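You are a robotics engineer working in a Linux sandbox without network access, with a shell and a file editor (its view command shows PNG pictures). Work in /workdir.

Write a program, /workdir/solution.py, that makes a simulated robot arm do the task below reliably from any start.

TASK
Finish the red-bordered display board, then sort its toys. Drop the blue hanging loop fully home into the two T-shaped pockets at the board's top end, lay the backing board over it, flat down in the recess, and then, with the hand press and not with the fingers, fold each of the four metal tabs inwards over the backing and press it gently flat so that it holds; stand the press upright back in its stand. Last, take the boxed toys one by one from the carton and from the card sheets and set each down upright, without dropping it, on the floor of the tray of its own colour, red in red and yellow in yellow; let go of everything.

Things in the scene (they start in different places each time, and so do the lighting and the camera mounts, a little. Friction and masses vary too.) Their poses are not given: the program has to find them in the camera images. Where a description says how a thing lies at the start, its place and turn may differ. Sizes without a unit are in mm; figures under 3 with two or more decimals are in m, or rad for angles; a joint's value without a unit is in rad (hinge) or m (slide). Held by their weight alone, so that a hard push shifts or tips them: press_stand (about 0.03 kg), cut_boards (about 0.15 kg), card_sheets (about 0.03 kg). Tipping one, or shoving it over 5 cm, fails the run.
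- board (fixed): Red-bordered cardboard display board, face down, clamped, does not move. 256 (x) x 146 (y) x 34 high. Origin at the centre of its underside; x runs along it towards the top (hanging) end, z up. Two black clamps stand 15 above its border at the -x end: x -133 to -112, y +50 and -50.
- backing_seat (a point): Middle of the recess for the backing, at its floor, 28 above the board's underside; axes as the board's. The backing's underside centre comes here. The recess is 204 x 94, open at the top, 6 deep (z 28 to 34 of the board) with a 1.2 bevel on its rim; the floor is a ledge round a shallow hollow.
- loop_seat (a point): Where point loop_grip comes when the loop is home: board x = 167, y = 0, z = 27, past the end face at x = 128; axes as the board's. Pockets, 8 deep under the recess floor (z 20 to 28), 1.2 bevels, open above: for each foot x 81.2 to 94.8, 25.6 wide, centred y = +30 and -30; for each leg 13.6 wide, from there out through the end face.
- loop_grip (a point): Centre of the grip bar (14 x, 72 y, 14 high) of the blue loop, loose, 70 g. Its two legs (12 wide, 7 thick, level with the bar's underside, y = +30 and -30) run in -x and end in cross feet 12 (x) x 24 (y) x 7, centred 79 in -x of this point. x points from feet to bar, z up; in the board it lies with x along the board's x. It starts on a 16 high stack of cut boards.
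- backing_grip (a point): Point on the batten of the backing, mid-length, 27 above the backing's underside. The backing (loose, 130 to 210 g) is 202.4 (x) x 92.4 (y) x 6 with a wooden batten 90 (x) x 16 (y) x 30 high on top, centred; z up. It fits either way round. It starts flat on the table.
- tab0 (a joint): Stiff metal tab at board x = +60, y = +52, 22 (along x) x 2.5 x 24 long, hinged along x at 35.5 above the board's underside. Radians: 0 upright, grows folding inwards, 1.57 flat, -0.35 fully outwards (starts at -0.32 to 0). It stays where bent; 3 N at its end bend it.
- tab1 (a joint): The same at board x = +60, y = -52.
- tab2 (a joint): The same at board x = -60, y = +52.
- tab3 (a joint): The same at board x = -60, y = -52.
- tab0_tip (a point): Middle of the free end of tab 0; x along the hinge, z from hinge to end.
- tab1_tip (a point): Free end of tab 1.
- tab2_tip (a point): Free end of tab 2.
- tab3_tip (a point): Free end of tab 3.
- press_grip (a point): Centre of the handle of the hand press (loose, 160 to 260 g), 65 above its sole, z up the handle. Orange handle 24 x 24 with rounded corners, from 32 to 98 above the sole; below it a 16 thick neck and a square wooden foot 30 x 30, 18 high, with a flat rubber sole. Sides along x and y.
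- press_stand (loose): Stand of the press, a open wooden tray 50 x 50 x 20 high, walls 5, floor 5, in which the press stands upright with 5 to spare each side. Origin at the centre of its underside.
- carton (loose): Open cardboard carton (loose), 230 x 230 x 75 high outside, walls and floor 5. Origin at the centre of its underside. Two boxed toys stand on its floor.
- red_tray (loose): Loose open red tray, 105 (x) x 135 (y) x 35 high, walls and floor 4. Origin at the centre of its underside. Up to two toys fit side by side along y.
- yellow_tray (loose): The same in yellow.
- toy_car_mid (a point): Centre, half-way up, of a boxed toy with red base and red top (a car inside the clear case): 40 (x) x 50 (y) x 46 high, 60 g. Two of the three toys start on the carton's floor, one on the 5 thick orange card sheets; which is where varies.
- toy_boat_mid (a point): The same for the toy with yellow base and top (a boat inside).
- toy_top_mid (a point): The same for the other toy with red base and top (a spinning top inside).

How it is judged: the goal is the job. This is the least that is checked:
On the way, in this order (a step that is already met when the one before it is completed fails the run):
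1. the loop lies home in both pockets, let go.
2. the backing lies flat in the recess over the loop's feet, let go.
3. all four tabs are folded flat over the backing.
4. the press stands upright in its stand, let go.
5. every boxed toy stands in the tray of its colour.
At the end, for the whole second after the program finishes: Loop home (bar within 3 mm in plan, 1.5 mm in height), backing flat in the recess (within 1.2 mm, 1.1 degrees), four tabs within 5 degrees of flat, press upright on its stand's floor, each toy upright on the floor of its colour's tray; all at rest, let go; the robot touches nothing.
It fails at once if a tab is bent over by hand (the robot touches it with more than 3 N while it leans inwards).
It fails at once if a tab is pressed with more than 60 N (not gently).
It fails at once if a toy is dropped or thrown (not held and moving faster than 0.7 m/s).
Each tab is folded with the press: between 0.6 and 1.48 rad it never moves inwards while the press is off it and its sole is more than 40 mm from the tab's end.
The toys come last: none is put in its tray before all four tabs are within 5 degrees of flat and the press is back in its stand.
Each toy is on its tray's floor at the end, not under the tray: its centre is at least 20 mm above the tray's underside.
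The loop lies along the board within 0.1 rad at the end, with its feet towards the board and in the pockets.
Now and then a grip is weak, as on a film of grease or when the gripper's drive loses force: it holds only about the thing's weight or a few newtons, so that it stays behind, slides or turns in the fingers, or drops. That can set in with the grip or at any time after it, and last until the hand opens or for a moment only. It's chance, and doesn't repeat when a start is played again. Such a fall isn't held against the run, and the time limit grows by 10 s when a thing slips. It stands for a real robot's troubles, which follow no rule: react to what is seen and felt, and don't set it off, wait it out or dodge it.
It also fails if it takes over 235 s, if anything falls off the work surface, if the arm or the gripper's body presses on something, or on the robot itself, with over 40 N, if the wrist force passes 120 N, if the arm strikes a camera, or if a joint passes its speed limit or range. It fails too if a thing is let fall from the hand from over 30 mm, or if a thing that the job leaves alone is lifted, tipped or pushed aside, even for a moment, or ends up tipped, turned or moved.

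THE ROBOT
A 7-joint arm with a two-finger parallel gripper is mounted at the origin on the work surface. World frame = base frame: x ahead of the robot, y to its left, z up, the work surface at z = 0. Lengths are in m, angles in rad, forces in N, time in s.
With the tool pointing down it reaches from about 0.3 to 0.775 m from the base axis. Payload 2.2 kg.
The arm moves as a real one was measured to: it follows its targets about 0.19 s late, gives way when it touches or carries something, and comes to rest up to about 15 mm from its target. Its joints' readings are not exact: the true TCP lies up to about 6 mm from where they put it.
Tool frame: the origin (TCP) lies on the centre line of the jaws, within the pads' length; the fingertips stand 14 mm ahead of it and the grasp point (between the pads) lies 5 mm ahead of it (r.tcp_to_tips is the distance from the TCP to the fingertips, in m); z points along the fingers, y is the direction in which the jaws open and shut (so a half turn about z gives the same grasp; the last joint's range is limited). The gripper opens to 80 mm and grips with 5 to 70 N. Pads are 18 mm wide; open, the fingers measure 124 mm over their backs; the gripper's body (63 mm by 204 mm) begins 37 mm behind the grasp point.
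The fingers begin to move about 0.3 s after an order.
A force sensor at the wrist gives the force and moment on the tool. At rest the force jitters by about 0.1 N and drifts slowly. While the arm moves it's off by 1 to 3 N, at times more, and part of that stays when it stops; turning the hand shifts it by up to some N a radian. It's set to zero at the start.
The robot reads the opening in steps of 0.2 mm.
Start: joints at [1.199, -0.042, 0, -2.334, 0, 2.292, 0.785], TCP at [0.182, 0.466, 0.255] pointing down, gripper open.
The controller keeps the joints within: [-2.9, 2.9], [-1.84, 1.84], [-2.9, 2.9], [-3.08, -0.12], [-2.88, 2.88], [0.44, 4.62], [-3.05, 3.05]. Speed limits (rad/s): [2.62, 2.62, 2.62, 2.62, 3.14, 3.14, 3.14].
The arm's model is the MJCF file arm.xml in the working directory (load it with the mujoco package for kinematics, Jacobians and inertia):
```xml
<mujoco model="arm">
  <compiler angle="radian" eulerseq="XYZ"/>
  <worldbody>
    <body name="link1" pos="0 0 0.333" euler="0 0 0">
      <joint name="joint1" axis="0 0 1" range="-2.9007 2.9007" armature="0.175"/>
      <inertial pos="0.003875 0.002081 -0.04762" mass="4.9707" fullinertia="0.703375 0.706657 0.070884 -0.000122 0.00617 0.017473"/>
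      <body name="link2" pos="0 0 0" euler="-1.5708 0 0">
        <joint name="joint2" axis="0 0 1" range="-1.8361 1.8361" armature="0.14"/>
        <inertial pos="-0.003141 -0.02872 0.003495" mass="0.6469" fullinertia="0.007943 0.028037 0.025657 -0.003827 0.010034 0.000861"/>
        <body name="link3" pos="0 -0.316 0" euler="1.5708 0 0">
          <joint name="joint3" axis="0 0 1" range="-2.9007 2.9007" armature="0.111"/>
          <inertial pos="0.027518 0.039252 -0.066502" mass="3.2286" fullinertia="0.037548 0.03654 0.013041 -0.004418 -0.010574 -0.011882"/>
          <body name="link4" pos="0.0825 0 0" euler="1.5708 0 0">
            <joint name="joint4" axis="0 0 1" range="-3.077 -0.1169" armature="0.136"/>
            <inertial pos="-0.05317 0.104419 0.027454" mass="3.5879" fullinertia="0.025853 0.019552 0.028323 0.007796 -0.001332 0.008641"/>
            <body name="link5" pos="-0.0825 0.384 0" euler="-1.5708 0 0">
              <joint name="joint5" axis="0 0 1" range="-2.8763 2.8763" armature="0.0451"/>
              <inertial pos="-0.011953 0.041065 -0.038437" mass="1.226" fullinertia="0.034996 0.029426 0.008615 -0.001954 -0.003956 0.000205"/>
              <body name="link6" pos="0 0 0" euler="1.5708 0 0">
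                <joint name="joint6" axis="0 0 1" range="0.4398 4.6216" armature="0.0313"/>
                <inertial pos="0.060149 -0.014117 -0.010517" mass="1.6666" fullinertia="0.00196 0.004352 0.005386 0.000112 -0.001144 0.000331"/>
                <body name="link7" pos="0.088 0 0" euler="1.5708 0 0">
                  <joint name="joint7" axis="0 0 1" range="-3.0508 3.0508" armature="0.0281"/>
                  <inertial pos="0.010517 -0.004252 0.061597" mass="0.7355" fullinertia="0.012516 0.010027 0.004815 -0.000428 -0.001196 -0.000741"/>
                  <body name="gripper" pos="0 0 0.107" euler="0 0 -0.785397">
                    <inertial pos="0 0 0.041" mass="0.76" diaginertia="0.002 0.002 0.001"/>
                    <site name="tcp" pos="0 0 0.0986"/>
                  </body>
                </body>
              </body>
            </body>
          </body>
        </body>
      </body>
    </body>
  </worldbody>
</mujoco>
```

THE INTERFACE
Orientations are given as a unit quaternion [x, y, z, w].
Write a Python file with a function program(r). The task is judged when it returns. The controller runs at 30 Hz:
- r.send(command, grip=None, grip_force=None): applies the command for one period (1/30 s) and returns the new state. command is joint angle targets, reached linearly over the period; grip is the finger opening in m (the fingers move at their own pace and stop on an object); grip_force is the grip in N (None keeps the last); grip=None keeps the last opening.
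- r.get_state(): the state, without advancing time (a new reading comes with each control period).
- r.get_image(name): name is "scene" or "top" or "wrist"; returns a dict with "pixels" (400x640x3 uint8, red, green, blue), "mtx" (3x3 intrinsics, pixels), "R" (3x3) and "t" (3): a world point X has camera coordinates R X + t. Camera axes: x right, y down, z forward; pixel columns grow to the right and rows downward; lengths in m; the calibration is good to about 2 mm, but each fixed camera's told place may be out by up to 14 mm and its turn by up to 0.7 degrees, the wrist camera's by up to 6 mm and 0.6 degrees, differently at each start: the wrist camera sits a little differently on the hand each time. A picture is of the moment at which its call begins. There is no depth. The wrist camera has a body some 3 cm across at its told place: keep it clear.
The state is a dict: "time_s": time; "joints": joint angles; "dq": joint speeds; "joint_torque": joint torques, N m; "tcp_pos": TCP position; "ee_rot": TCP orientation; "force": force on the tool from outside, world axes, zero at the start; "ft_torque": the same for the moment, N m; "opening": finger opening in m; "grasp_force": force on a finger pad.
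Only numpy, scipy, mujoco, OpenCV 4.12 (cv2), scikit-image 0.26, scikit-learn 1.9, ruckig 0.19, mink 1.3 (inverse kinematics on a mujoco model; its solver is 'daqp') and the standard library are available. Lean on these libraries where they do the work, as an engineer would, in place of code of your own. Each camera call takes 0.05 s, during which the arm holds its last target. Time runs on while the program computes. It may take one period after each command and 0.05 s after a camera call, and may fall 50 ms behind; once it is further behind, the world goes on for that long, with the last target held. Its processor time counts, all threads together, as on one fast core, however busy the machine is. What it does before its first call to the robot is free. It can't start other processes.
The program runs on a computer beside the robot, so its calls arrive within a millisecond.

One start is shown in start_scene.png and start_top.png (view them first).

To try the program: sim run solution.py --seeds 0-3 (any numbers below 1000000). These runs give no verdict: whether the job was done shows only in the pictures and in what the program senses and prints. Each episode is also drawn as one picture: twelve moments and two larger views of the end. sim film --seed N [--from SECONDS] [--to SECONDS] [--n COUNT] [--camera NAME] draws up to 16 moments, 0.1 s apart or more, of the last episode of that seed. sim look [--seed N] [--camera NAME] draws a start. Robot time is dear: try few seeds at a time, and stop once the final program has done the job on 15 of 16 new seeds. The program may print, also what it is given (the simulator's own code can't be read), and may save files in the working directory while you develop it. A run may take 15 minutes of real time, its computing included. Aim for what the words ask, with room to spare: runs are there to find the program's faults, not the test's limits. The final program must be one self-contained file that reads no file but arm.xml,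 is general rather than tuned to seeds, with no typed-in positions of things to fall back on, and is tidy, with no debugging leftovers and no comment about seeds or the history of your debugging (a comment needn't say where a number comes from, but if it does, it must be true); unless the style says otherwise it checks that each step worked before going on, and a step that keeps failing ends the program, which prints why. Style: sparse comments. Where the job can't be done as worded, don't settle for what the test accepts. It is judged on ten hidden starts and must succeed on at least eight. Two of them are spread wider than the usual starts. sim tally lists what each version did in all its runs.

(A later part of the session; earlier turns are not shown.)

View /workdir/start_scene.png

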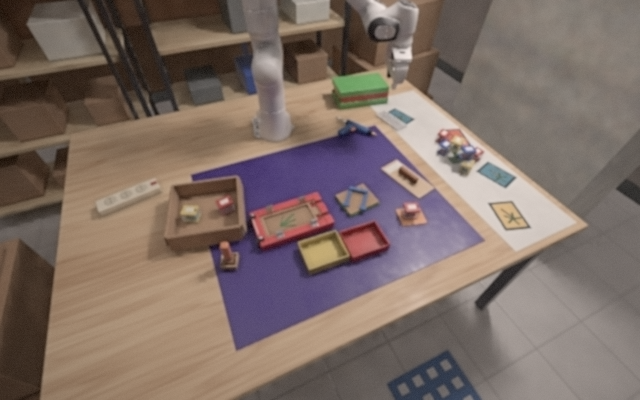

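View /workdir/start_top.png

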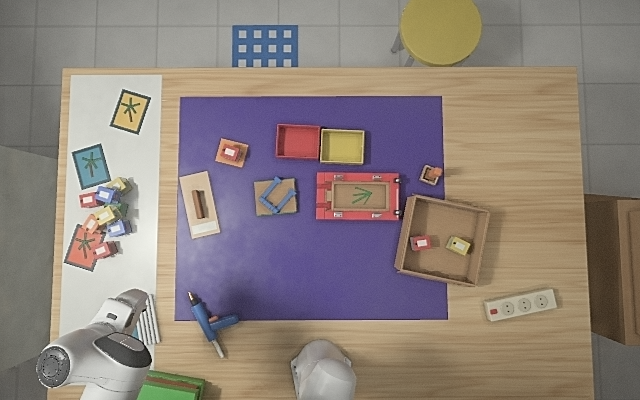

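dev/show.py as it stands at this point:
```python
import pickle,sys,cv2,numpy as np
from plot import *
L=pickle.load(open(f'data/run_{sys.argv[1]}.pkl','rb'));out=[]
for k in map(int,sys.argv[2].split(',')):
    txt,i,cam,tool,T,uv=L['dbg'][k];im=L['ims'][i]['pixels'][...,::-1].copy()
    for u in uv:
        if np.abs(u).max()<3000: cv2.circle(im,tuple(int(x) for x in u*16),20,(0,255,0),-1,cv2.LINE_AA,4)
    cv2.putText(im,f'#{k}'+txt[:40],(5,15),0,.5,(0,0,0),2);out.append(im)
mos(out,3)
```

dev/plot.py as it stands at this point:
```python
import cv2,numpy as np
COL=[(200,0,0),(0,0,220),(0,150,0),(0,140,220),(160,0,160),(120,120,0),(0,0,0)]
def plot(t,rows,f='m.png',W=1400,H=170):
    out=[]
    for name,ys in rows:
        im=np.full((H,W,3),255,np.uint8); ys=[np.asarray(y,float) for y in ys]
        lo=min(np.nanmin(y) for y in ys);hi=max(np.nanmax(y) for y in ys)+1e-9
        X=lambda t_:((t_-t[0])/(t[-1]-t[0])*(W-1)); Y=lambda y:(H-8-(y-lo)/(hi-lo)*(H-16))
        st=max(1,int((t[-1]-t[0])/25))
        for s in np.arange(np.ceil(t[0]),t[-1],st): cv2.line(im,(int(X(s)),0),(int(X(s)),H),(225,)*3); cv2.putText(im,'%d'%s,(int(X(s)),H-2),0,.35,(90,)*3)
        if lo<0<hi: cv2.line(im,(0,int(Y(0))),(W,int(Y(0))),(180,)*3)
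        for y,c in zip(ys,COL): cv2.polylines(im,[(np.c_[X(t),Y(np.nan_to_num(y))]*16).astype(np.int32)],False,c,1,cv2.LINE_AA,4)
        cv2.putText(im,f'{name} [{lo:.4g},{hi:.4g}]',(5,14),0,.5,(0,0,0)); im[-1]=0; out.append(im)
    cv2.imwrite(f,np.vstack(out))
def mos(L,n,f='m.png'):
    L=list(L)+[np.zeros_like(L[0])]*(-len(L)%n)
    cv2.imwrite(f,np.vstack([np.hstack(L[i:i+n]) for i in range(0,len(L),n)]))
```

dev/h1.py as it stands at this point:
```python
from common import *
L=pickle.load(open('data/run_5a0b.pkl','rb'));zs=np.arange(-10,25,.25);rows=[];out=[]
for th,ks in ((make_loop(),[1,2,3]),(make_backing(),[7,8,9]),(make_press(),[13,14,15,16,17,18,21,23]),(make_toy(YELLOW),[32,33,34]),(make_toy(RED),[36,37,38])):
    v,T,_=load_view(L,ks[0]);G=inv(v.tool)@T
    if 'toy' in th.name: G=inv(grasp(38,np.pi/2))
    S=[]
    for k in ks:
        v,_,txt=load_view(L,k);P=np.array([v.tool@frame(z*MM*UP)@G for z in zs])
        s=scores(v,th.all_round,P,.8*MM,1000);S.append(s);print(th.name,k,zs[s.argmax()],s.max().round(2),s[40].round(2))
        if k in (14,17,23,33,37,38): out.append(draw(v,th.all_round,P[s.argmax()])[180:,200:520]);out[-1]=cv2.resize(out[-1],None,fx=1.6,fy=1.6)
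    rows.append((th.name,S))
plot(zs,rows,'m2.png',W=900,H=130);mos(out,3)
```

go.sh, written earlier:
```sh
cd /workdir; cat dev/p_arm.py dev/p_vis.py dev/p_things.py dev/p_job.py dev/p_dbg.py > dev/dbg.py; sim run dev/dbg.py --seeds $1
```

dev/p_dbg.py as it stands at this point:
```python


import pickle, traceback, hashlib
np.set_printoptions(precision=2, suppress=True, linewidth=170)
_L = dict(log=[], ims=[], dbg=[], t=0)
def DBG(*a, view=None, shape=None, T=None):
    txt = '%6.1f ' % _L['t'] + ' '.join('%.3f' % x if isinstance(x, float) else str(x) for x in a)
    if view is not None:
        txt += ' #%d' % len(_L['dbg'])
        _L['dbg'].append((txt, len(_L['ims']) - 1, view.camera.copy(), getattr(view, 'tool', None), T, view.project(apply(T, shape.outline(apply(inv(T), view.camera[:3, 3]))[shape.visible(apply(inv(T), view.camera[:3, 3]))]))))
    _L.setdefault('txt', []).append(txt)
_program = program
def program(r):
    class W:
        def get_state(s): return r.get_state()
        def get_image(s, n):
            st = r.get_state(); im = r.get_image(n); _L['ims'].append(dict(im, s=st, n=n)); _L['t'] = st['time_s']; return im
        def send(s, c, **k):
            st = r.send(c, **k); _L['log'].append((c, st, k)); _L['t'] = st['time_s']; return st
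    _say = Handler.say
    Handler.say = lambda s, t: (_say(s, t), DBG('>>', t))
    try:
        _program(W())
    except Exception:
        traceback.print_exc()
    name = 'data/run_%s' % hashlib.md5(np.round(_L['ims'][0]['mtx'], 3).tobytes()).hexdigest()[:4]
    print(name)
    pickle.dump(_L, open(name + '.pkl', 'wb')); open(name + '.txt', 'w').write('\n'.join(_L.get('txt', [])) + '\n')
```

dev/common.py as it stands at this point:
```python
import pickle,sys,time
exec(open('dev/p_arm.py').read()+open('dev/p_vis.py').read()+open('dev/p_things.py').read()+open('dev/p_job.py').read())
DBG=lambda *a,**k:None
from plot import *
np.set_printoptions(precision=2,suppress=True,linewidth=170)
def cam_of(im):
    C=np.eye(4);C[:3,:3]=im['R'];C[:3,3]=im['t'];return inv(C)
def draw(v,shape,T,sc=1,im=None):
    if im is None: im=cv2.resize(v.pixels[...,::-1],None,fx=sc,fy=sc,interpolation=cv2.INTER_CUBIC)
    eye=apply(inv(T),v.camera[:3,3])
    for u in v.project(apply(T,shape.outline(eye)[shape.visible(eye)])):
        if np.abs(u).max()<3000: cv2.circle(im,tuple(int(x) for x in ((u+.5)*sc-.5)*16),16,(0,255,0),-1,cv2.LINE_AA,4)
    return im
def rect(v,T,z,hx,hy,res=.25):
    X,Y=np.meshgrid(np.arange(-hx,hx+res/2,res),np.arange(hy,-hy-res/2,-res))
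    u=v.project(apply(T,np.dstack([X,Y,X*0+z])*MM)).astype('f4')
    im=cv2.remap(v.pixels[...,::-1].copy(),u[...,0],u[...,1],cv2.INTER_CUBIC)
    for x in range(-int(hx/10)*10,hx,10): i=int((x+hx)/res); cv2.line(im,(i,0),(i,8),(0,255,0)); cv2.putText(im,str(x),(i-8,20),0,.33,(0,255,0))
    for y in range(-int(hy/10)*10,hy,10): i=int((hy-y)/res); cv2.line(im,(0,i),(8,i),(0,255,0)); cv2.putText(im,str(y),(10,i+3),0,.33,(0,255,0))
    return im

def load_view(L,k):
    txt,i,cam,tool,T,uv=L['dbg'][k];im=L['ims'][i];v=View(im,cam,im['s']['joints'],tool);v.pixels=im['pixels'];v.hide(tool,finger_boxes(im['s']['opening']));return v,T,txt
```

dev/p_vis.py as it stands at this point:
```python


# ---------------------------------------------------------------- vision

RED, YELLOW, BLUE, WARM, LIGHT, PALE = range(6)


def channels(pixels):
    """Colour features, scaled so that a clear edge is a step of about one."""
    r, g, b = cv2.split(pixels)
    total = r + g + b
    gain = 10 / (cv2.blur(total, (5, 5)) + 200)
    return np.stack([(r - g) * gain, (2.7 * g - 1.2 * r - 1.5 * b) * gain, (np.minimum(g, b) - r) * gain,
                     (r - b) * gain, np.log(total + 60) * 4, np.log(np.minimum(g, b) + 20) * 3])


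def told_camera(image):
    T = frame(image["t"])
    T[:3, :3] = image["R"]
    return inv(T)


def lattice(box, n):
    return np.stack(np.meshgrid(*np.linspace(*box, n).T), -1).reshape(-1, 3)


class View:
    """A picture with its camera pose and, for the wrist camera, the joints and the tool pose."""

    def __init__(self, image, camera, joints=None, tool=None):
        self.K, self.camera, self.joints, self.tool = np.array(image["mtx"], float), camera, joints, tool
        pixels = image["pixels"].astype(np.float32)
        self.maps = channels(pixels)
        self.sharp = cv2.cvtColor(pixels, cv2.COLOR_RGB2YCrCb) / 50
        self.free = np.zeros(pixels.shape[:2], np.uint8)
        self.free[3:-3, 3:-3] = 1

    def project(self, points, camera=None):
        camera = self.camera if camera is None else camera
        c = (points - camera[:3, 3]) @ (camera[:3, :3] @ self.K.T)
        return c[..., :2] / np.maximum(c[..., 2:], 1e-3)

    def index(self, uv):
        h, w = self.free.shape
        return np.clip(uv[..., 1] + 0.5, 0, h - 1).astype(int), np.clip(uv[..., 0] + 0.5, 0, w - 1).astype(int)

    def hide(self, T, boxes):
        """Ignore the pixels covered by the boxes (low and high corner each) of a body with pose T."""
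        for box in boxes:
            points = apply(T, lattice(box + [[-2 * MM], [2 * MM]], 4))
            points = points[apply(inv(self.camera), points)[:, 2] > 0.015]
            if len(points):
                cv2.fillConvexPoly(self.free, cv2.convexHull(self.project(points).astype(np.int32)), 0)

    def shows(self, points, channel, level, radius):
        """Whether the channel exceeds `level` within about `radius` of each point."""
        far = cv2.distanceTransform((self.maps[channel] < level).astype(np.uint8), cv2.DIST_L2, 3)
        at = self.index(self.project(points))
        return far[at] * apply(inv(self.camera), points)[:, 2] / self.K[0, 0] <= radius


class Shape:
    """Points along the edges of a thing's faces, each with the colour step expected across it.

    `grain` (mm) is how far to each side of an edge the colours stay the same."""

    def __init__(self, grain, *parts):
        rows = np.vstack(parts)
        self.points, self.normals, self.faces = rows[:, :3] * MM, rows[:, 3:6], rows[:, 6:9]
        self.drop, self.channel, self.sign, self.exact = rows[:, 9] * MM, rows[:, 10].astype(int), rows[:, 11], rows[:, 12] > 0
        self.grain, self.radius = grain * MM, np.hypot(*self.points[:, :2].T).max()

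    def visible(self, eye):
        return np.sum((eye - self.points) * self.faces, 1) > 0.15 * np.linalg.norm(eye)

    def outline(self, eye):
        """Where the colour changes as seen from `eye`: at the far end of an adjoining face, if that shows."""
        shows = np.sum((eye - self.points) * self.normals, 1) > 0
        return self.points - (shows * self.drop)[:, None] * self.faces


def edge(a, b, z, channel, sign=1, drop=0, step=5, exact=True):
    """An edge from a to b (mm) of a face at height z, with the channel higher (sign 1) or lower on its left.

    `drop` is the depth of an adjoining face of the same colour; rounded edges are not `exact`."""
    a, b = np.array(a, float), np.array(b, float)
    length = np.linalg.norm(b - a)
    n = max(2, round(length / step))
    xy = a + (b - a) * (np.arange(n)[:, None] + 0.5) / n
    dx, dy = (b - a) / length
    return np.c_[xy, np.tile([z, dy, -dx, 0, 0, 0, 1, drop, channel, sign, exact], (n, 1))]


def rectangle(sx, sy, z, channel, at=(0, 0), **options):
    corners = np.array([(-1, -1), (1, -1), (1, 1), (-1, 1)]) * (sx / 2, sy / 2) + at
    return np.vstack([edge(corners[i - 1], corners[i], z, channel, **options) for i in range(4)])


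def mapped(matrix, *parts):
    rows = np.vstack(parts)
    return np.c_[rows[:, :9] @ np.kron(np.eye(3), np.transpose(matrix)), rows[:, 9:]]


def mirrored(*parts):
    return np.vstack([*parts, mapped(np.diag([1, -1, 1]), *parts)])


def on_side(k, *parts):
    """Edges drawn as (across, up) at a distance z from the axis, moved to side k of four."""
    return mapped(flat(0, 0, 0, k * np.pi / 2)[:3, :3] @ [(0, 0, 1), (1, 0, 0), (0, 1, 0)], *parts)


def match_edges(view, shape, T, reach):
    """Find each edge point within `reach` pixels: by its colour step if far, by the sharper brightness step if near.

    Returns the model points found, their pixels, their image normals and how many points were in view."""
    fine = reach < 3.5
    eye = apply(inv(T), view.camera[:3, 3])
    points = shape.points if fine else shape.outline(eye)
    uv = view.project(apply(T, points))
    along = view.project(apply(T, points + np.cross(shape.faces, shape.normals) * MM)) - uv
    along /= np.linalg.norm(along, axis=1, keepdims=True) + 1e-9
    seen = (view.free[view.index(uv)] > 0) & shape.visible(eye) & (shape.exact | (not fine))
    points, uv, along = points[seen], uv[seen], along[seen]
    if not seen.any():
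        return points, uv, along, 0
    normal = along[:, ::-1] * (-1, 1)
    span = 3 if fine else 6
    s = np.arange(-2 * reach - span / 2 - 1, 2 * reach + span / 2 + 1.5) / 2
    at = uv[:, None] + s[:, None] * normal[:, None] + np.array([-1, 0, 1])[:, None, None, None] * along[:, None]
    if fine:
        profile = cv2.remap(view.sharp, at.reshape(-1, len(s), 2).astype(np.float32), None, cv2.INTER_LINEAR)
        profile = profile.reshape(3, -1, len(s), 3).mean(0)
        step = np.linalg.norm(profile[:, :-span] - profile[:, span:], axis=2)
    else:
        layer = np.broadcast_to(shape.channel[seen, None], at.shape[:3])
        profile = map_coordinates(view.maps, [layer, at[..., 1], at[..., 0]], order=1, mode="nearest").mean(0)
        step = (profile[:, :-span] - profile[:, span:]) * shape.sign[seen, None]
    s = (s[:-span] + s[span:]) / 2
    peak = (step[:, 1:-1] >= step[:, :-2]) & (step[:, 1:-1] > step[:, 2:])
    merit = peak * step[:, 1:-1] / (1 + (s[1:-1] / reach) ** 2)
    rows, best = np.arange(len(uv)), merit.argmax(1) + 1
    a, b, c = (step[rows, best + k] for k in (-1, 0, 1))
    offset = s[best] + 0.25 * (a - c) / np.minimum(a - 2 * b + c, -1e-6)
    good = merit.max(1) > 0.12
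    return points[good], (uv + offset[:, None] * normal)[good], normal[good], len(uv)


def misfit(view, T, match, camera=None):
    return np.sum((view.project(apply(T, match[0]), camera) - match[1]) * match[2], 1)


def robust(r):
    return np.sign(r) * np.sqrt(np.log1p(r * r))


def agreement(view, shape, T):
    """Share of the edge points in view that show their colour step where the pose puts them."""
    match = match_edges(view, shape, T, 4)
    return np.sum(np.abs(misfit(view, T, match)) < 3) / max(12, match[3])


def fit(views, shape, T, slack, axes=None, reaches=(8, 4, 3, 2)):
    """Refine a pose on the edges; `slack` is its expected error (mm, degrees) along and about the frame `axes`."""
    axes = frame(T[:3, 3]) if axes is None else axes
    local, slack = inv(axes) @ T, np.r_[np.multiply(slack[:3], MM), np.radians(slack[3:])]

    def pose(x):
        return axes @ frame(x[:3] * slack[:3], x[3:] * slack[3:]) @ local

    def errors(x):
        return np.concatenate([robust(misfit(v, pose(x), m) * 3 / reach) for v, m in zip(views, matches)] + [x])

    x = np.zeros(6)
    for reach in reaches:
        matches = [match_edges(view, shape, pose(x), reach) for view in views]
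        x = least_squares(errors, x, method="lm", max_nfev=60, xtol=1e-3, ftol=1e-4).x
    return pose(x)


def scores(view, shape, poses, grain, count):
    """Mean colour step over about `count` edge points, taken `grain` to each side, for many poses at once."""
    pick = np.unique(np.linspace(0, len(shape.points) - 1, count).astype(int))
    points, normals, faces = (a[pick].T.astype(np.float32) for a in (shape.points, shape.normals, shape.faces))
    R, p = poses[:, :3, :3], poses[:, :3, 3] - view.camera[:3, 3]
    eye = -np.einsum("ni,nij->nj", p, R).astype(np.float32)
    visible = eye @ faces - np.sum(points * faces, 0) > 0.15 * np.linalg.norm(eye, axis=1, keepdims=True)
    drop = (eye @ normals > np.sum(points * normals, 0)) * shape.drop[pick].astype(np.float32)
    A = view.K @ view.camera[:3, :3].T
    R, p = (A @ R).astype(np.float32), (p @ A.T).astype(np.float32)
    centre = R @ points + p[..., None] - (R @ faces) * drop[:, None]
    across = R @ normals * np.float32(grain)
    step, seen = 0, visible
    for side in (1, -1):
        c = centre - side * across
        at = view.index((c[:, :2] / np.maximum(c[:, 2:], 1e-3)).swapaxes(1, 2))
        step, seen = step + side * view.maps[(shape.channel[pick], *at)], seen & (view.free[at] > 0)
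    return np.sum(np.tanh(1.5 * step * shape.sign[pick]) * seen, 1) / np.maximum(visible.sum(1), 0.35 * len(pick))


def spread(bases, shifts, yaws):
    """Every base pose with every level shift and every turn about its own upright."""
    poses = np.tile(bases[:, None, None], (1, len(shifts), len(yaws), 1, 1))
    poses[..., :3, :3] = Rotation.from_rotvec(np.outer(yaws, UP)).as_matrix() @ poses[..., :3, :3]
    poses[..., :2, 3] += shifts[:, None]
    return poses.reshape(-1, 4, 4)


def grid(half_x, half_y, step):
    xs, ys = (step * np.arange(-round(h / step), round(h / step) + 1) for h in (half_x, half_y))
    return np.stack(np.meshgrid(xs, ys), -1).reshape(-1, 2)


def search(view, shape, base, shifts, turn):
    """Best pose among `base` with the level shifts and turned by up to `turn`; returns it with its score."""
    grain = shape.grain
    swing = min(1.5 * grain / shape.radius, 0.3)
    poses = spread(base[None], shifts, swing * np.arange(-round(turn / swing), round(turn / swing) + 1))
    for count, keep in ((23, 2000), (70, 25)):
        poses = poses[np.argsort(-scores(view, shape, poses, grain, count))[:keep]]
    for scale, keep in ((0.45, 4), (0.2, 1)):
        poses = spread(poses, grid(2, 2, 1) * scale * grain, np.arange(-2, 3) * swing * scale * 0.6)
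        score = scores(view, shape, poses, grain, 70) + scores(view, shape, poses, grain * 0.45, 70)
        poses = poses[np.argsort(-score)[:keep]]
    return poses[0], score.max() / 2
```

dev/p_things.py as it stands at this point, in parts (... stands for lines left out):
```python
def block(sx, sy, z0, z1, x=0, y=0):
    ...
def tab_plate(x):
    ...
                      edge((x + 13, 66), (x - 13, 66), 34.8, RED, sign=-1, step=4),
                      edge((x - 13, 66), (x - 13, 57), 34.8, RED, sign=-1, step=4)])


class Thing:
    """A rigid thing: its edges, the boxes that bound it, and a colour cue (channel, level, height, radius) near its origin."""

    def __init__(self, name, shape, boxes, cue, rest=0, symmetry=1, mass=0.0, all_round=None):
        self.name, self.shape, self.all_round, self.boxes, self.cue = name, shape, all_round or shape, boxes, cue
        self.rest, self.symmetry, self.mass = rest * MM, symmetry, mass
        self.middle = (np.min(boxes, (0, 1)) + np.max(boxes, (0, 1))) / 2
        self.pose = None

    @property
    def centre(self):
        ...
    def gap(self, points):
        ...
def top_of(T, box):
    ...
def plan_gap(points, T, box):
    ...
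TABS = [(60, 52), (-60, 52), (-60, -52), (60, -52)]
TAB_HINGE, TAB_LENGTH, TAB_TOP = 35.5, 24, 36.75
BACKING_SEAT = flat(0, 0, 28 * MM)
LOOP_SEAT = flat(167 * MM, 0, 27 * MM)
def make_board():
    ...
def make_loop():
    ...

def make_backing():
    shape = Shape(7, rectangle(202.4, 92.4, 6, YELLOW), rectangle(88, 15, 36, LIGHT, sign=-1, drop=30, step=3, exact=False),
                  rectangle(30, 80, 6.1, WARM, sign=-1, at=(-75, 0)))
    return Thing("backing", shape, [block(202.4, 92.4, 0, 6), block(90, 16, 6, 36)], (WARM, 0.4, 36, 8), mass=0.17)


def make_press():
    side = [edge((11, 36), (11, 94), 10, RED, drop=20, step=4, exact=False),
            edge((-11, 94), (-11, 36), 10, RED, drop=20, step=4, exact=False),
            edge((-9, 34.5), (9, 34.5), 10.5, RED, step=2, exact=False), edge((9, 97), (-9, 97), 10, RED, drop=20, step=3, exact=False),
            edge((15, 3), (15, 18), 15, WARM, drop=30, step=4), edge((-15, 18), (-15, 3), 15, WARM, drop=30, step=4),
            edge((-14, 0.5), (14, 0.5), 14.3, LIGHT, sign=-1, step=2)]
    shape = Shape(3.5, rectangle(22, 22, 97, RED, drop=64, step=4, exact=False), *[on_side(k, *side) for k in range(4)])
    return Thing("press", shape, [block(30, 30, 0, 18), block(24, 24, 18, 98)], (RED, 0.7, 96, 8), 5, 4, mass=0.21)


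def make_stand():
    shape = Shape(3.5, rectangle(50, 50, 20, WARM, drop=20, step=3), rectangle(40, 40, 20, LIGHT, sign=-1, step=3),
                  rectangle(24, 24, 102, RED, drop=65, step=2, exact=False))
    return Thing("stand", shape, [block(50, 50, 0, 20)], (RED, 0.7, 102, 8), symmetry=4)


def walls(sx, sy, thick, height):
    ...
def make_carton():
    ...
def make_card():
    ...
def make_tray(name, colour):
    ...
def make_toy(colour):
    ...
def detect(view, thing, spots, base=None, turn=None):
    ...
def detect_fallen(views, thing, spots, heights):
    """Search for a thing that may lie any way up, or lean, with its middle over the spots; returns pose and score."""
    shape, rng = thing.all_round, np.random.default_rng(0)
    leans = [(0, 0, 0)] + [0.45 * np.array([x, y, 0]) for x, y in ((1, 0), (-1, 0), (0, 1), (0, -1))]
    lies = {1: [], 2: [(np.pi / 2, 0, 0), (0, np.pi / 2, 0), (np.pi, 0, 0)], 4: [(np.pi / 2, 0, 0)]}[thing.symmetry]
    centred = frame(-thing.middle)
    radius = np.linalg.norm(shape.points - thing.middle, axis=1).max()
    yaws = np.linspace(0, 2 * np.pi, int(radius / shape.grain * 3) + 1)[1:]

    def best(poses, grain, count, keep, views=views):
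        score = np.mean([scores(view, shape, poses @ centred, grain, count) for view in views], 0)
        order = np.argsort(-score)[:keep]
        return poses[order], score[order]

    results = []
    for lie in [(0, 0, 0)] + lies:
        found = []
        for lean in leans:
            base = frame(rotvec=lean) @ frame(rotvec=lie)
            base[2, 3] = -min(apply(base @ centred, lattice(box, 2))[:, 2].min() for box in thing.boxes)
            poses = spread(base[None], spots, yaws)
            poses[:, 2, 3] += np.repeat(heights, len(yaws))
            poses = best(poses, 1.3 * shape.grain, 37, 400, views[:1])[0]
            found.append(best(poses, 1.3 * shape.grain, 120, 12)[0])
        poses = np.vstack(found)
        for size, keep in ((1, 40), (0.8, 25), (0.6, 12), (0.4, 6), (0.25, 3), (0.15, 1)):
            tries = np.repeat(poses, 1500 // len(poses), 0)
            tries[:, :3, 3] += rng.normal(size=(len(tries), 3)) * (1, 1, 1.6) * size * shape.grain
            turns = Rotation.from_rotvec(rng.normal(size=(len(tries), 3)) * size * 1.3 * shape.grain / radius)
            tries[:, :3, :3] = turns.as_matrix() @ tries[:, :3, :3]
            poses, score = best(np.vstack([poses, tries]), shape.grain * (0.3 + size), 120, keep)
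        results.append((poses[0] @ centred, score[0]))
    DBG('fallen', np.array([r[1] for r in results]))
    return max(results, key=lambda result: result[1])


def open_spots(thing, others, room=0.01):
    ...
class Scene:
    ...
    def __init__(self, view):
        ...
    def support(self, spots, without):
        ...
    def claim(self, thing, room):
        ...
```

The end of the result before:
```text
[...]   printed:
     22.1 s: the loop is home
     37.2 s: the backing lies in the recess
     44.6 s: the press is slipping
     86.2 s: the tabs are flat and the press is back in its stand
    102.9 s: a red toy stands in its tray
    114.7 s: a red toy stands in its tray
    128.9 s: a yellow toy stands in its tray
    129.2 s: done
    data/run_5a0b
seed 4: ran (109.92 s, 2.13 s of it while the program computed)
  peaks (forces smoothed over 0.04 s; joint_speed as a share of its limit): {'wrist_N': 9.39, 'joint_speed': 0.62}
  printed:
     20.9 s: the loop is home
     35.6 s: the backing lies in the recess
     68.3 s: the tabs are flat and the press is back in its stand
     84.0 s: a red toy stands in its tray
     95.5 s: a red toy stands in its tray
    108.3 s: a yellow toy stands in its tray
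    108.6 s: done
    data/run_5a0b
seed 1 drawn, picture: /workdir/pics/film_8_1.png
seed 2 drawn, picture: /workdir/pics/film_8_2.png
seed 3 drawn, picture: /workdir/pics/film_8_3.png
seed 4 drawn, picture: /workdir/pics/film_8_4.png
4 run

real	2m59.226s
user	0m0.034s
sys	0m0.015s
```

```bash
cd /workdir; sed -i "s/\['ims'\]\[0\]\['mtx'\]/['ims'][1]['R']/" dev/p_dbg.py; cat data/run_5a0b.txt
```

```text
  10.6 cal 5 0.156 [ -0.06   1.8    0.75  -1.24   6.69 -12.07  -5.59  -0.67   0.05   3.31   4.59   3.19  -1.99   2.2    6.1    4.31]
  12.5 refine loop 0.987 [0.52 4.78 0.  ] #0
  15.0 closed loop 13.750 49.999
  15.0 baseline -0.426 0.241 [-0.25  0.01  0.11] #1
  15.5 inspect loop 0.033 0.995 49.999 #2
  16.2 inspect loop 0.043 1.018 50.000 #3
  17.4 inspect loop -0.071 0.968 50.000 #4
  18.2 inspect loop -0.092 0.977 49.999 #5
  20.0 lower [ 0.29 -0.83 -0.62] 2.306
  22.1 confirm loop 0.788 [ 0.37 -0.26 -1.2 ] 2.462 #6
  22.1 >> the loop is home
  25.6 refine backing 0.986 [-2.23  3.63  0.  ] #7
  28.3 closed backing 15.750 49.999
  28.3 baseline -0.272 0.211 [-0.04  0.07 -0.85] #8
  28.8 inspect backing 0.031 1.004 49.999 #9
  29.6 inspect backing 0.421 0.989 49.999 #10
  32.1 inspect backing 0.203 0.880 50.000 #11
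  32.8 inspect backing 0.095 0.848 50.001 #12
  34.3 lower [ 0.11  0.66 -0.84] 4.138
  37.2 confirm backing 0.886 [ 0.6  -0.05 -0.68] 0.284 #13
  37.2 >> the backing lies in the recess
  38.8 refine stand 0.648 [-3.71  4.98  0.  ] #14
  41.5 closed press 23.500 49.761
  41.5 baseline -2.768 0.198 [0. 0. 0.] #15
  41.9 inspect press -0.532 1.009 49.773 #16
  42.7 inspect press -0.134 1.098 49.772 #17
  44.6 inspect press 3.462 1.141 70.000 #18
  44.6 >> the press is slipping
  48.2 lower [ 0.13  0.7  -1.31] 0.632
  53.0 fallen [0.48 0.43]
  53.0 relocate press 0.481 [ 532.99 -122.71   35.34] [-0.04 -0.05  1.  ] #19
  53.0 relocate press 0.481 [ 532.99 -122.71   35.34] [-0.04 -0.05  1.  ] #20
  57.8 closed press 23.500 49.089
  57.8 baseline 2.495 0.166 [0. 0. 0.] #21
  58.3 inspect press -0.077 0.961 49.136 #22
  58.9 inspect press -0.320 1.110 49.136 #23
  60.9 inspect press 0.156 0.975 49.139 #24
  64.0 lower [-0.33 -0.3  -0.55] 8.397
  64.2 inspect press 0.737 1.057 49.009 #25
  64.9 inspect press -0.187 1.189 49.137 #26
  65.8 inspect press 0.557 1.109 49.134 #27
  69.0 lower [ 0.93 -4.01 -0.36] 7.971
  69.2 inspect press 0.248 0.957 49.028 #28
  69.9 inspect press -0.712 1.075 49.133 #29
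  70.9 inspect press 0.268 1.229 49.133 #30
  74.0 lower [ 0.2  -4.02 -0.37] 7.961
  74.2 inspect press 0.547 1.101 49.010 #31
  74.9 inspect press -0.182 1.032 49.135 #32
  75.9 inspect press 0.162 0.957 49.137 #33
  79.0 lower [-0.03 -0.56 -0.59] 8.937
  79.2 inspect press 0.312 0.997 49.009 #34
  79.9 inspect press -0.148 1.047 49.138 #35
  81.6 inspect press 0.209 1.365 49.134 #36
  81.6 refine stand 0.859 [0.06 0.06 0.  ] #37
  82.5 inspect press 0.371 1.132 49.135 #38
  84.3 lower [-0.22 -0.51  0.62] 1.351
  86.2 confirm stand 0.671 [ 0.53 -0.64  0.69] 0.764 #39
  86.2 >> the tabs are flat and the press is back in its stand
  88.2 refine red tray 1.000 [-3.73  3.98  0.  ] #40
  89.2 refine yellow tray 1.000 [-4.02  7.45  0.  ] #41
  90.8 toys [('red toy', np.float64(0.95)), ('yellow toy', 0.0)]
  90.8 toys [('red toy', np.float64(0.94)), ('yellow toy', 0.0)]
  90.8 refine carton 0.723 [-1.55  4.3   0.  ] #42
  90.8 plan 0.317 0.040 0.043 [  0. -29.] 0.000
  92.9 refine red toy 0.991 [-0.69  0.8   0.  ] #43
  95.2 closed red toy 39.750 50.000
  95.2 baseline 1.054 0.289 [0. 0. 0.] #44
  95.6 inspect red toy -0.097 1.020 49.999 #45
  96.5 inspect red toy -0.185 0.933 50.000 #46
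  98.4 inspect red toy 0.287 0.893 49.999 #47
  99.5 inspect red toy 0.449 1.247 49.999 #48
 100.8 lower [0.94 0.25 0.54] 0.566
 102.9 confirm red toy 0.772 [-0.08 -0.36  0.2 ] 0.575 #49
 102.9 >> a red toy stands in its tray
 102.9 plan 0.233 0.040 0.043 [ 0. 29.] 0.000
 104.7 refine red toy 0.991 [ 0.26 -0.29  0.  ] #50
 107.2 closed red toy 39.750 49.999
 107.2 baseline 0.641 0.317 [0. 0. 0.] #51
 107.7 inspect red toy -0.031 1.030 49.998 #52
 108.6 inspect red toy -0.016 0.935 49.998 #53
 110.3 inspect red toy 0.557 1.024 49.997 #54
 111.3 inspect red toy 0.599 0.936 49.997 #55
 112.6 lower [0.97 0.26 0.67] 0.578
 114.7 confirm red toy 0.675 [-0.06 -0.16 -0.44] 0.945 #56
 114.7 >> a red toy stands in its tray
 116.5 toys [('yellow toy', np.float64(0.9))]
 116.5 plan 0.128 0.040 0.043 [0. 0.] 0.000
 118.7 refine yellow toy 0.982 [ 0.92 -0.48  0.  ] #57
 121.0 closed yellow toy 39.750 49.999
 121.0 baseline 0.687 0.201 [0. 0. 0.] #58
 121.5 inspect yellow toy -0.050 1.045 49.999 #59
 122.2 inspect yellow toy -0.049 1.049 49.998 #60
 124.6 inspect yellow toy 0.546 1.054 49.997 #61
 125.5 inspect yellow toy 0.571 1.049 49.998 #62
 126.8 lower [ 0.8  -0.32  0.05] 0.614
 128.9 confirm yellow toy 0.588 [ 0.03 -0.8  -2.11] 1.524 #63
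 128.9 >> a yellow toy stands in its tray
 129.2 >> done
```

```bash
cd /workdir; rm data/run_5a0b.*; bash dev/go.sh 1-2 | grep -v "^  peaks"; grep -H -E "press|stand|fallen" data/run_*.txt | cut -c6- | head -120
```

```text
seed 1: ran (88.74 s, 9.07 s of it while the program computed)
  printed:
     21.9 s: the loop is home
     36.4 s: the backing lies in the recess
     41.2 s: the grip on the press is weak
     54.7 s: the press is slipping
     62.9 s: moving the press to an open place
     68.1 s: the fingers bumped on the way to the press
     72.9 s: moving the press to an open place
     76.9 s: the fingers bumped on the way to the press
     82.4 s: moving the press to an open place
     85.6 s: the hand bumped into something
     87.4 s: the hand bumped into something
    stopped: six attempts with the press went wrong
    data/run_4604
seed 2: ran (114.45 s, 3.57 s of it while the program computed)
  printed:
     21.9 s: the loop is home
     36.5 s: the backing lies in the recess
     70.4 s: the tabs are flat and the press is back in its stand
     87.1 s: a red toy stands in its tray
     98.9 s: a yellow toy stands in its tray
    112.7 s: a red toy stands in its tray
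    113.1 s: done
    data/run_5b4e
seed 1 drawn, picture: /workdir/pics/film_10_1.png
seed 2 drawn, picture: /workdir/pics/film_10_2.png
2 run
run_4604.txt:  37.9 refine stand 0.548 [0.57 0.32 0.  ] #14
run_4604.txt:  40.7 closed press 23.500 49.448
run_4604.txt:  41.2 inspect press 6.846 0.761 49.456 #16
run_4604.txt:  41.2 >> the grip on the press is weak
run_4604.txt:  47.2 fallen [0.4 0.2]
run_4604.txt:  47.2 relocate press 0.395 [ 628.11 -270.6     5.23] [0.02 0.04 1.  ] #17
run_4604.txt:  47.2 relocate press 0.395 [ 628.11 -270.6     5.23] [0.02 0.04 1.  ] #18
run_4604.txt:  51.6 closed press 23.500 49.398
run_4604.txt:  52.1 inspect press -4.844 1.553 49.408 #20
run_4604.txt:  52.9 inspect press -3.646 5.972 49.408 #21
run_4604.txt:  54.7 inspect press -4.323 4.795 49.407 #22
run_4604.txt:  54.7 >> the press is slipping
run_4604.txt:  62.9 fallen [0.4  0.43]
run_4604.txt:  62.9 relocate press 0.431 [ 566.55 -120.33   18.  ] [-0.48  0.86  0.17] #23
run_4604.txt:  62.9 relocate press 0.431 [ 566.55 -120.33   18.  ] [-0.48  0.86  0.17] #24
run_4604.txt:  62.9 >> moving the press to an open place
run_4604.txt:  68.1 >> the fingers bumped on the way to the press
run_4604.txt:  72.9 fallen [0.35 0.42]
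run_4604.txt:  72.9 relocate press 0.416 [ 563.48 -122.93   20.26] [-0.5   0.86  0.1 ] #25
run_4604.txt:  72.9 relocate press 0.416 [ 563.48 -122.93   20.26] [-0.5   0.86  0.1 ] #26
run_4604.txt:  72.9 >> moving the press to an open place
run_4604.txt:  76.9 >> the fingers bumped on the way to the press
run_4604.txt:  82.4 fallen [0.4  0.46]
run_4604.txt:  82.4 relocate press 0.456 [544.72  37.41  33.17] [-0.66  0.74  0.07] #27
run_4604.txt:  82.4 relocate press 0.456 [544.72  37.41  33.17] [-0.66  0.74  0.07] #28
run_4604.txt:  82.4 >> moving the press to an open place
run_5b4e.txt:  38.4 refine stand 0.607 [1.74 7.89 0.  ] #14
run_5b4e.txt:  41.1 closed press 23.500 49.726
run_5b4e.txt:  41.6 inspect press 0.555 0.732 49.730 #16
run_5b4e.txt:  42.4 inspect press 0.033 1.124 49.730 #17
run_5b4e.txt:  44.2 inspect press 0.020 1.114 49.731 #18
run_5b4e.txt:  47.5 inspect press 0.322 1.192 49.731 #19
run_5b4e.txt:  48.2 inspect press -0.121 1.105 49.729 #20
run_5b4e.txt:  49.2 inspect press 0.125 1.305 49.729 #21
run_5b4e.txt:  52.6 inspect press 0.242 0.977 49.740 #22
run_5b4e.txt:  53.2 inspect press -0.280 0.937 49.730 #23
run_5b4e.txt:  54.3 inspect press 0.264 1.271 49.730 #24
run_5b4e.txt:  57.6 inspect press 0.460 0.921 49.735 #25
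run_5b4e.txt:  58.3 inspect press -0.166 0.966 49.730 #26
run_5b4e.txt:  59.3 inspect press 0.070 1.011 49.732 #27
run_5b4e.txt:  62.7 inspect press 0.389 1.206 49.731 #28
run_5b4e.txt:  63.4 inspect press -0.134 1.038 49.729 #29
run_5b4e.txt:  65.6 inspect press 0.109 1.171 49.730 #30
run_5b4e.txt:  65.6 refine stand 0.818 [0.22 0.42 0.  ] #31
run_5b4e.txt:  66.4 inspect press 0.123 1.091 49.729 #32
run_5b4e.txt:  70.4 confirm stand 0.661 [ 0.21 -0.69  0.95] 1.166 #33
run_5b4e.txt:  70.4 >> the tabs are flat and the press is back in its stand
run_5b4e.txt:  87.1 >> a red toy stands in its tray
run_5b4e.txt:  98.9 >> a yellow toy stands in its tray
run_5b4e.txt: 112.7 >> a red toy stands in its tray
```

```bash
cd /workdir; python dev/show.py 5b4e 14,15,16; mv m.png m2.png; python dev/show.py 4604 14,15,16,17,19,20,22,23,24; python -c "
import cv2,numpy as np;cv2.imwrite('m.png',np.vstack([cv2.imread('m.png'),cv2.imread('m2.png')]))"
```

View /workdir/m.png

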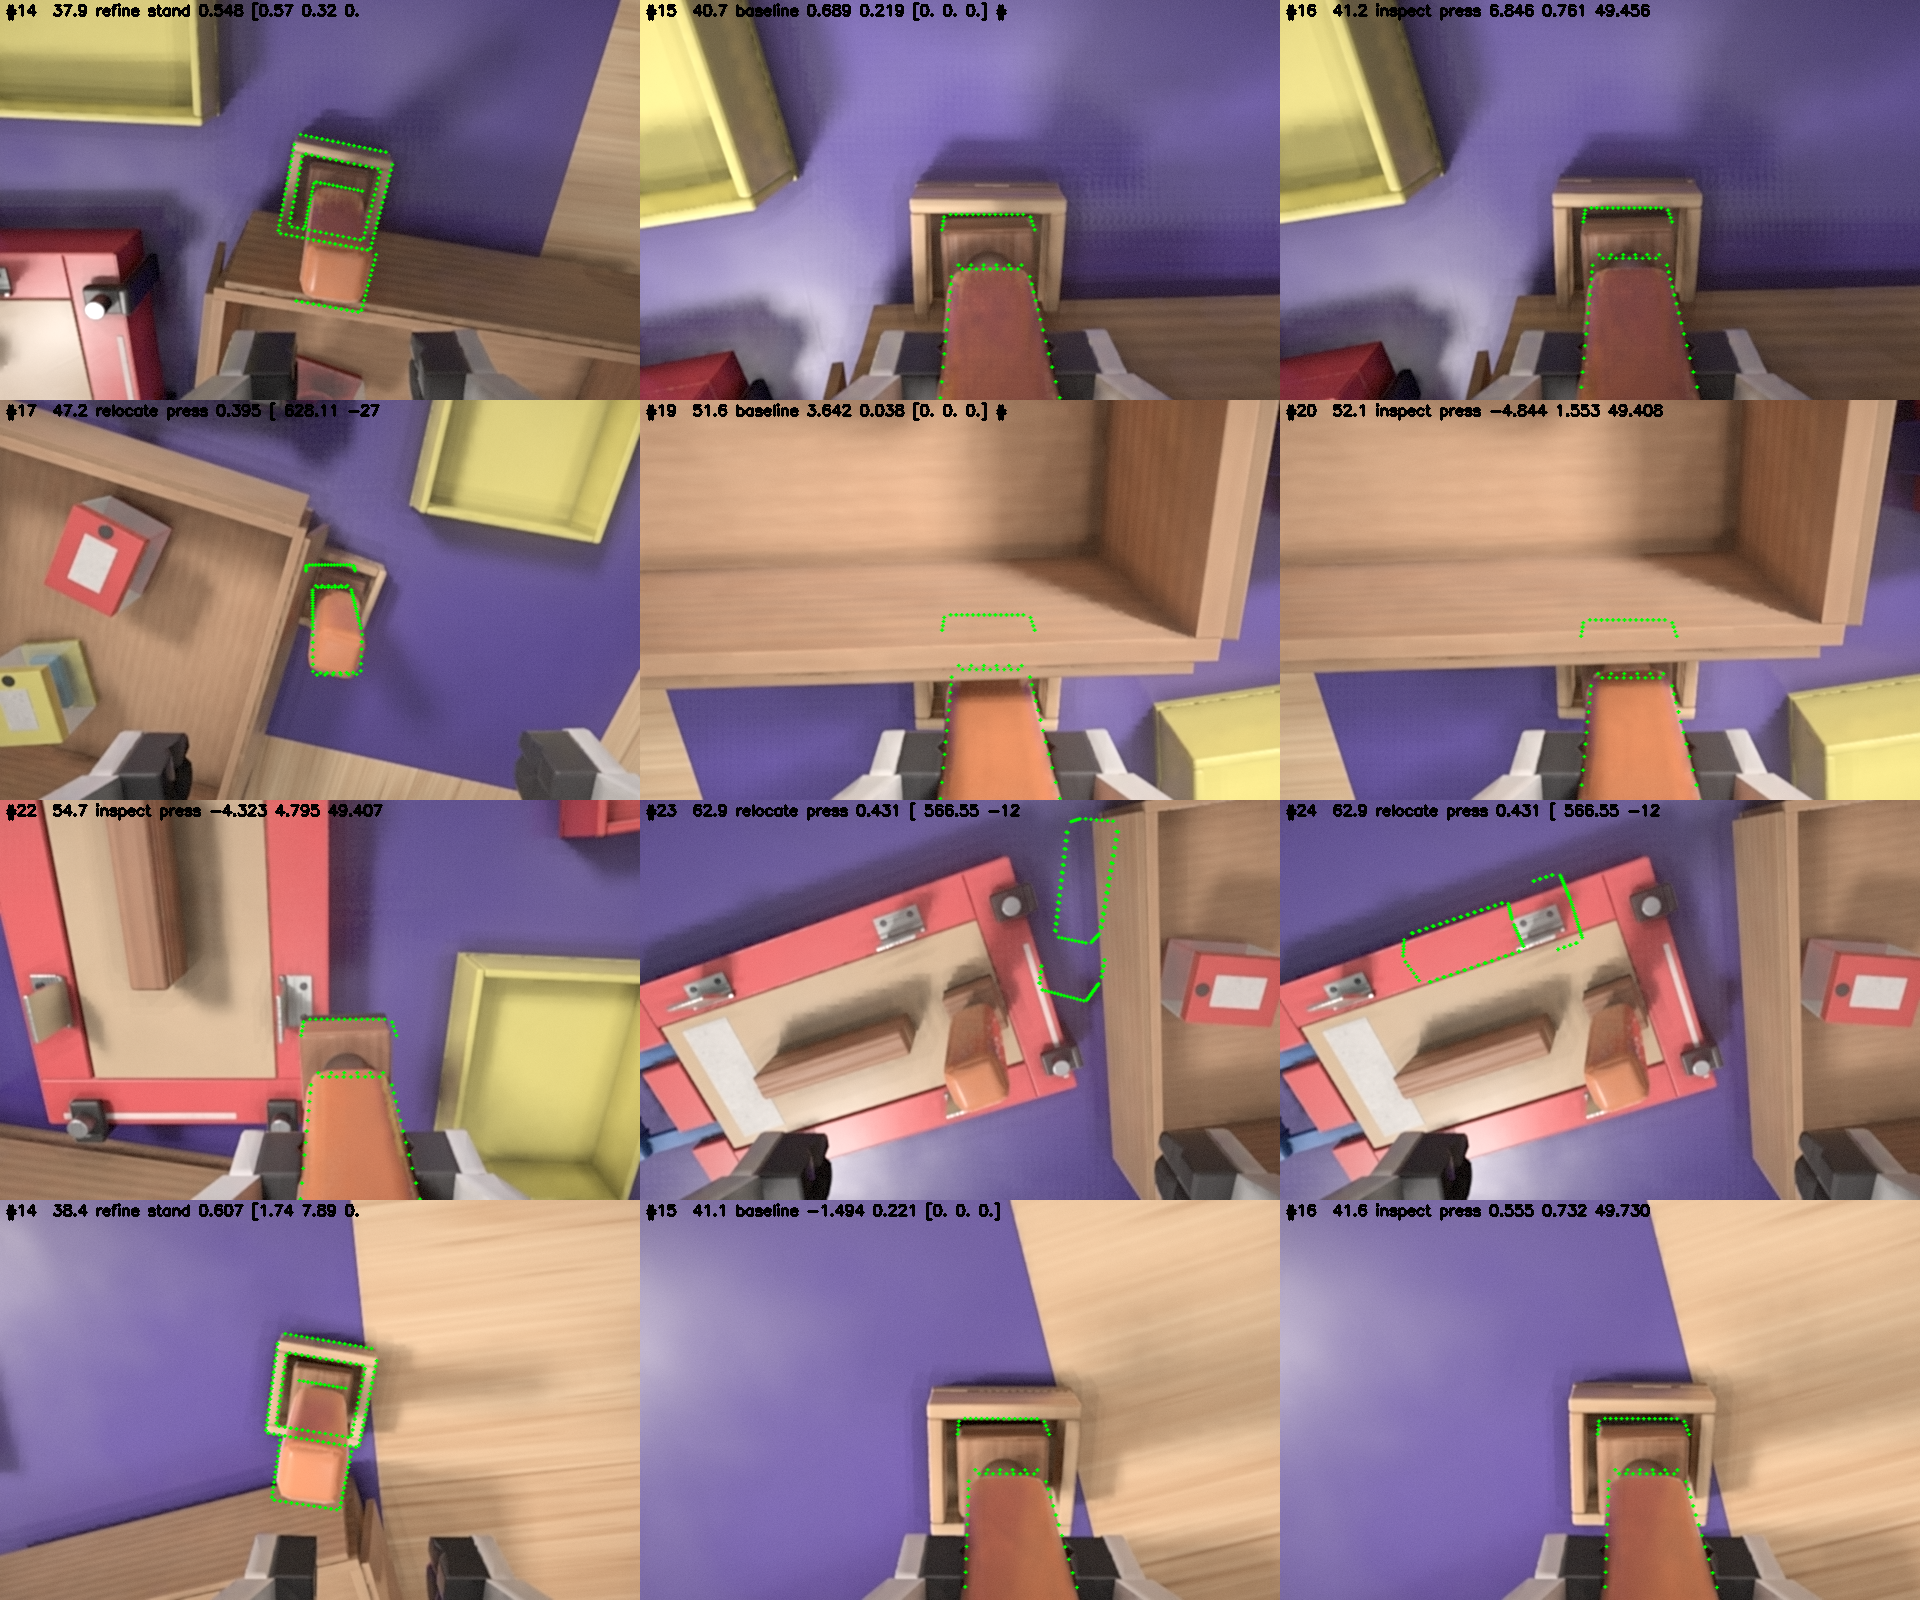

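```bash
cd /workdir; python - <<'E'
s=open('dev/p_vis.py').read()
s=s.replace("RED, YELLOW, BLUE, WARM, LIGHT, PALE = range(6)","RED, YELLOW, BLUE, WARM, ORANGE, LIGHT, PALE = range(7)")
s=s.replace("""                     (r - b) * gain, np.log(total""","""                     (r - b) * gain, np.maximum(np.minimum(r - g, 0.1 * (r - g) + 3 * (g - b)), 0) * gain,
                     np.log(total""")
open('dev/p_vis.py','w').write(s)
s=open('dev/p_things.py').read()
s=s.replace('''mass=0.0, all_round=None):
        self.name, self.shape, self.all_round, self.boxes, self.cue = name, shape, all_round or shape, boxes, cue
''','''mass=0.0, all_round=None, close_up=None):
        self.name, self.shape, self.boxes, self.cue = name, shape, boxes, cue
        self.all_round, self.close_up = all_round or shape, close_up or shape
''')
i=s.index('def make_press');j=s.index('def make_stand')
s=s[:i]+'''def make_press():
    side = [edge((11, 36), (11, 94), 10, ORANGE, drop=20, step=4), edge((-11, 94), (-11, 36), 10, ORANGE, drop=20, step=4),
            edge((-9, 34), (9, 34), 10.5, ORANGE, step=4), edge((9, 97), (-9, 97), 10, ORANGE, drop=20, step=4),
            edge((15, 3), (15, 18), 15, WARM, drop=30, step=4), edge((-15, 18), (-15, 3), 15, WARM, drop=30, step=4),
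            edge((-14, 3), (14, 3), 14.5, LIGHT, step=4)]
    shape = Shape(3.5, rectangle(22, 22, 97, ORANGE, step=2.5), *[on_side(k, *side) for k in range(4)])
    bands = [edge((-8, 34.5), (8, 34.5), 10.5, RED, step=1), edge((-12, 3), (12, 3), 14.5, LIGHT, step=1.5)]
    return Thing("press", shape, [block(30, 30, 0, 18), block(24, 24, 18, 98)], (ORANGE, 0.8, 96, 8), 5, 4, mass=0.21,
                 close_up=Shape(1, *[on_side(k, *bands) for k in range(4)]))


'''+s[j:]
s=s.replace("    DBG('fallen'","    DBG('fallen'")
open('dev/p_things.py','w').write(s)
E
cat > dev/h1.py <<'E'
from common import *
zs=np.arange(-12,28,.25);rows=[];out=[]
for f in sys.argv[1:]:
  L=pickle.load(open(f'data/run_{f}.pkl','rb'));th=make_press();S=[];G=None
  dq=np.array([l[1]['dq'] for l in L['log']]);k=np.abs(dq).max(1).argmax();print(np.abs(dq).max(0),L['log'][k][1]['time_s'],L['log'][k][1]['joints'])
  for k,d in enumerate(L['dbg']):
    if 'baseline' in d[0] and 'press' in L['dbg'][k+1][0]: G=inv(d[3])@d[4];S=[];rows.append((f,S))
    elif 'inspect press' not in d[0]: continue
    v,_,txt=load_view(L,k);P=np.array([v.tool@frame(z*MM*UP)@G for z in zs])
    s=scores(v,th.close_up,P,.8*MM,1000);S.append(s);print(k,zs[s.argmax()],s.max().round(2),end=' | ')
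    if len(S) in (1,2,4,5): out.append(cv2.resize(draw(v,th.close_up,P[48])[190:320,270:420],None,fx=2.5,fy=2.5,interpolation=2))
  print()
import plot as pl; pl.COL*=4
plot(zs,rows,'m2.png',W=900,H=160);mos(out,4)
E
python dev/h1.py 4604 5b4e
```

View /workdir/m.png

View /workdir/m2.png

```text
[1.27 1.26 0.28 1.41 2.32 1.26 2.23] 76.4167 [-0.31  0.43 -0.   -2.13 -1.67  3.33  0.72]
15 -0.75 0.45 | 16 -0.75 0.45 | 19 -6.5 0.15 | 20 -11.5 0.13 | 21 -2.25 0.4 | 22 -2.25 0.4 | 
[1.31 1.09 0.04 1.36 1.31 1.09 1.79] 100.25 [ 0.55  0.48 -0.   -1.87 -0.01  2.37  0.92]
15 -2.5 0.49 | 16 -3.5 0.43 | 17 -3.25 0.44 | 18 -3.5 0.42 | 19 -2.5 0.44 | 20 -2.5 0.45 | 21 -2.5 0.44 | 22 -2.5 0.48 | 23 -2.5 0.47 | 24 -3.25 0.43 | 25 -2.5 0.47 | 26 -2.5 0.47 | 27 -2.5 0.46 | 28 -2.5 0.47 | 29 -2.5 0.48 | 30 -3.25 0.43 | 32 -2.5 0.46 |
```

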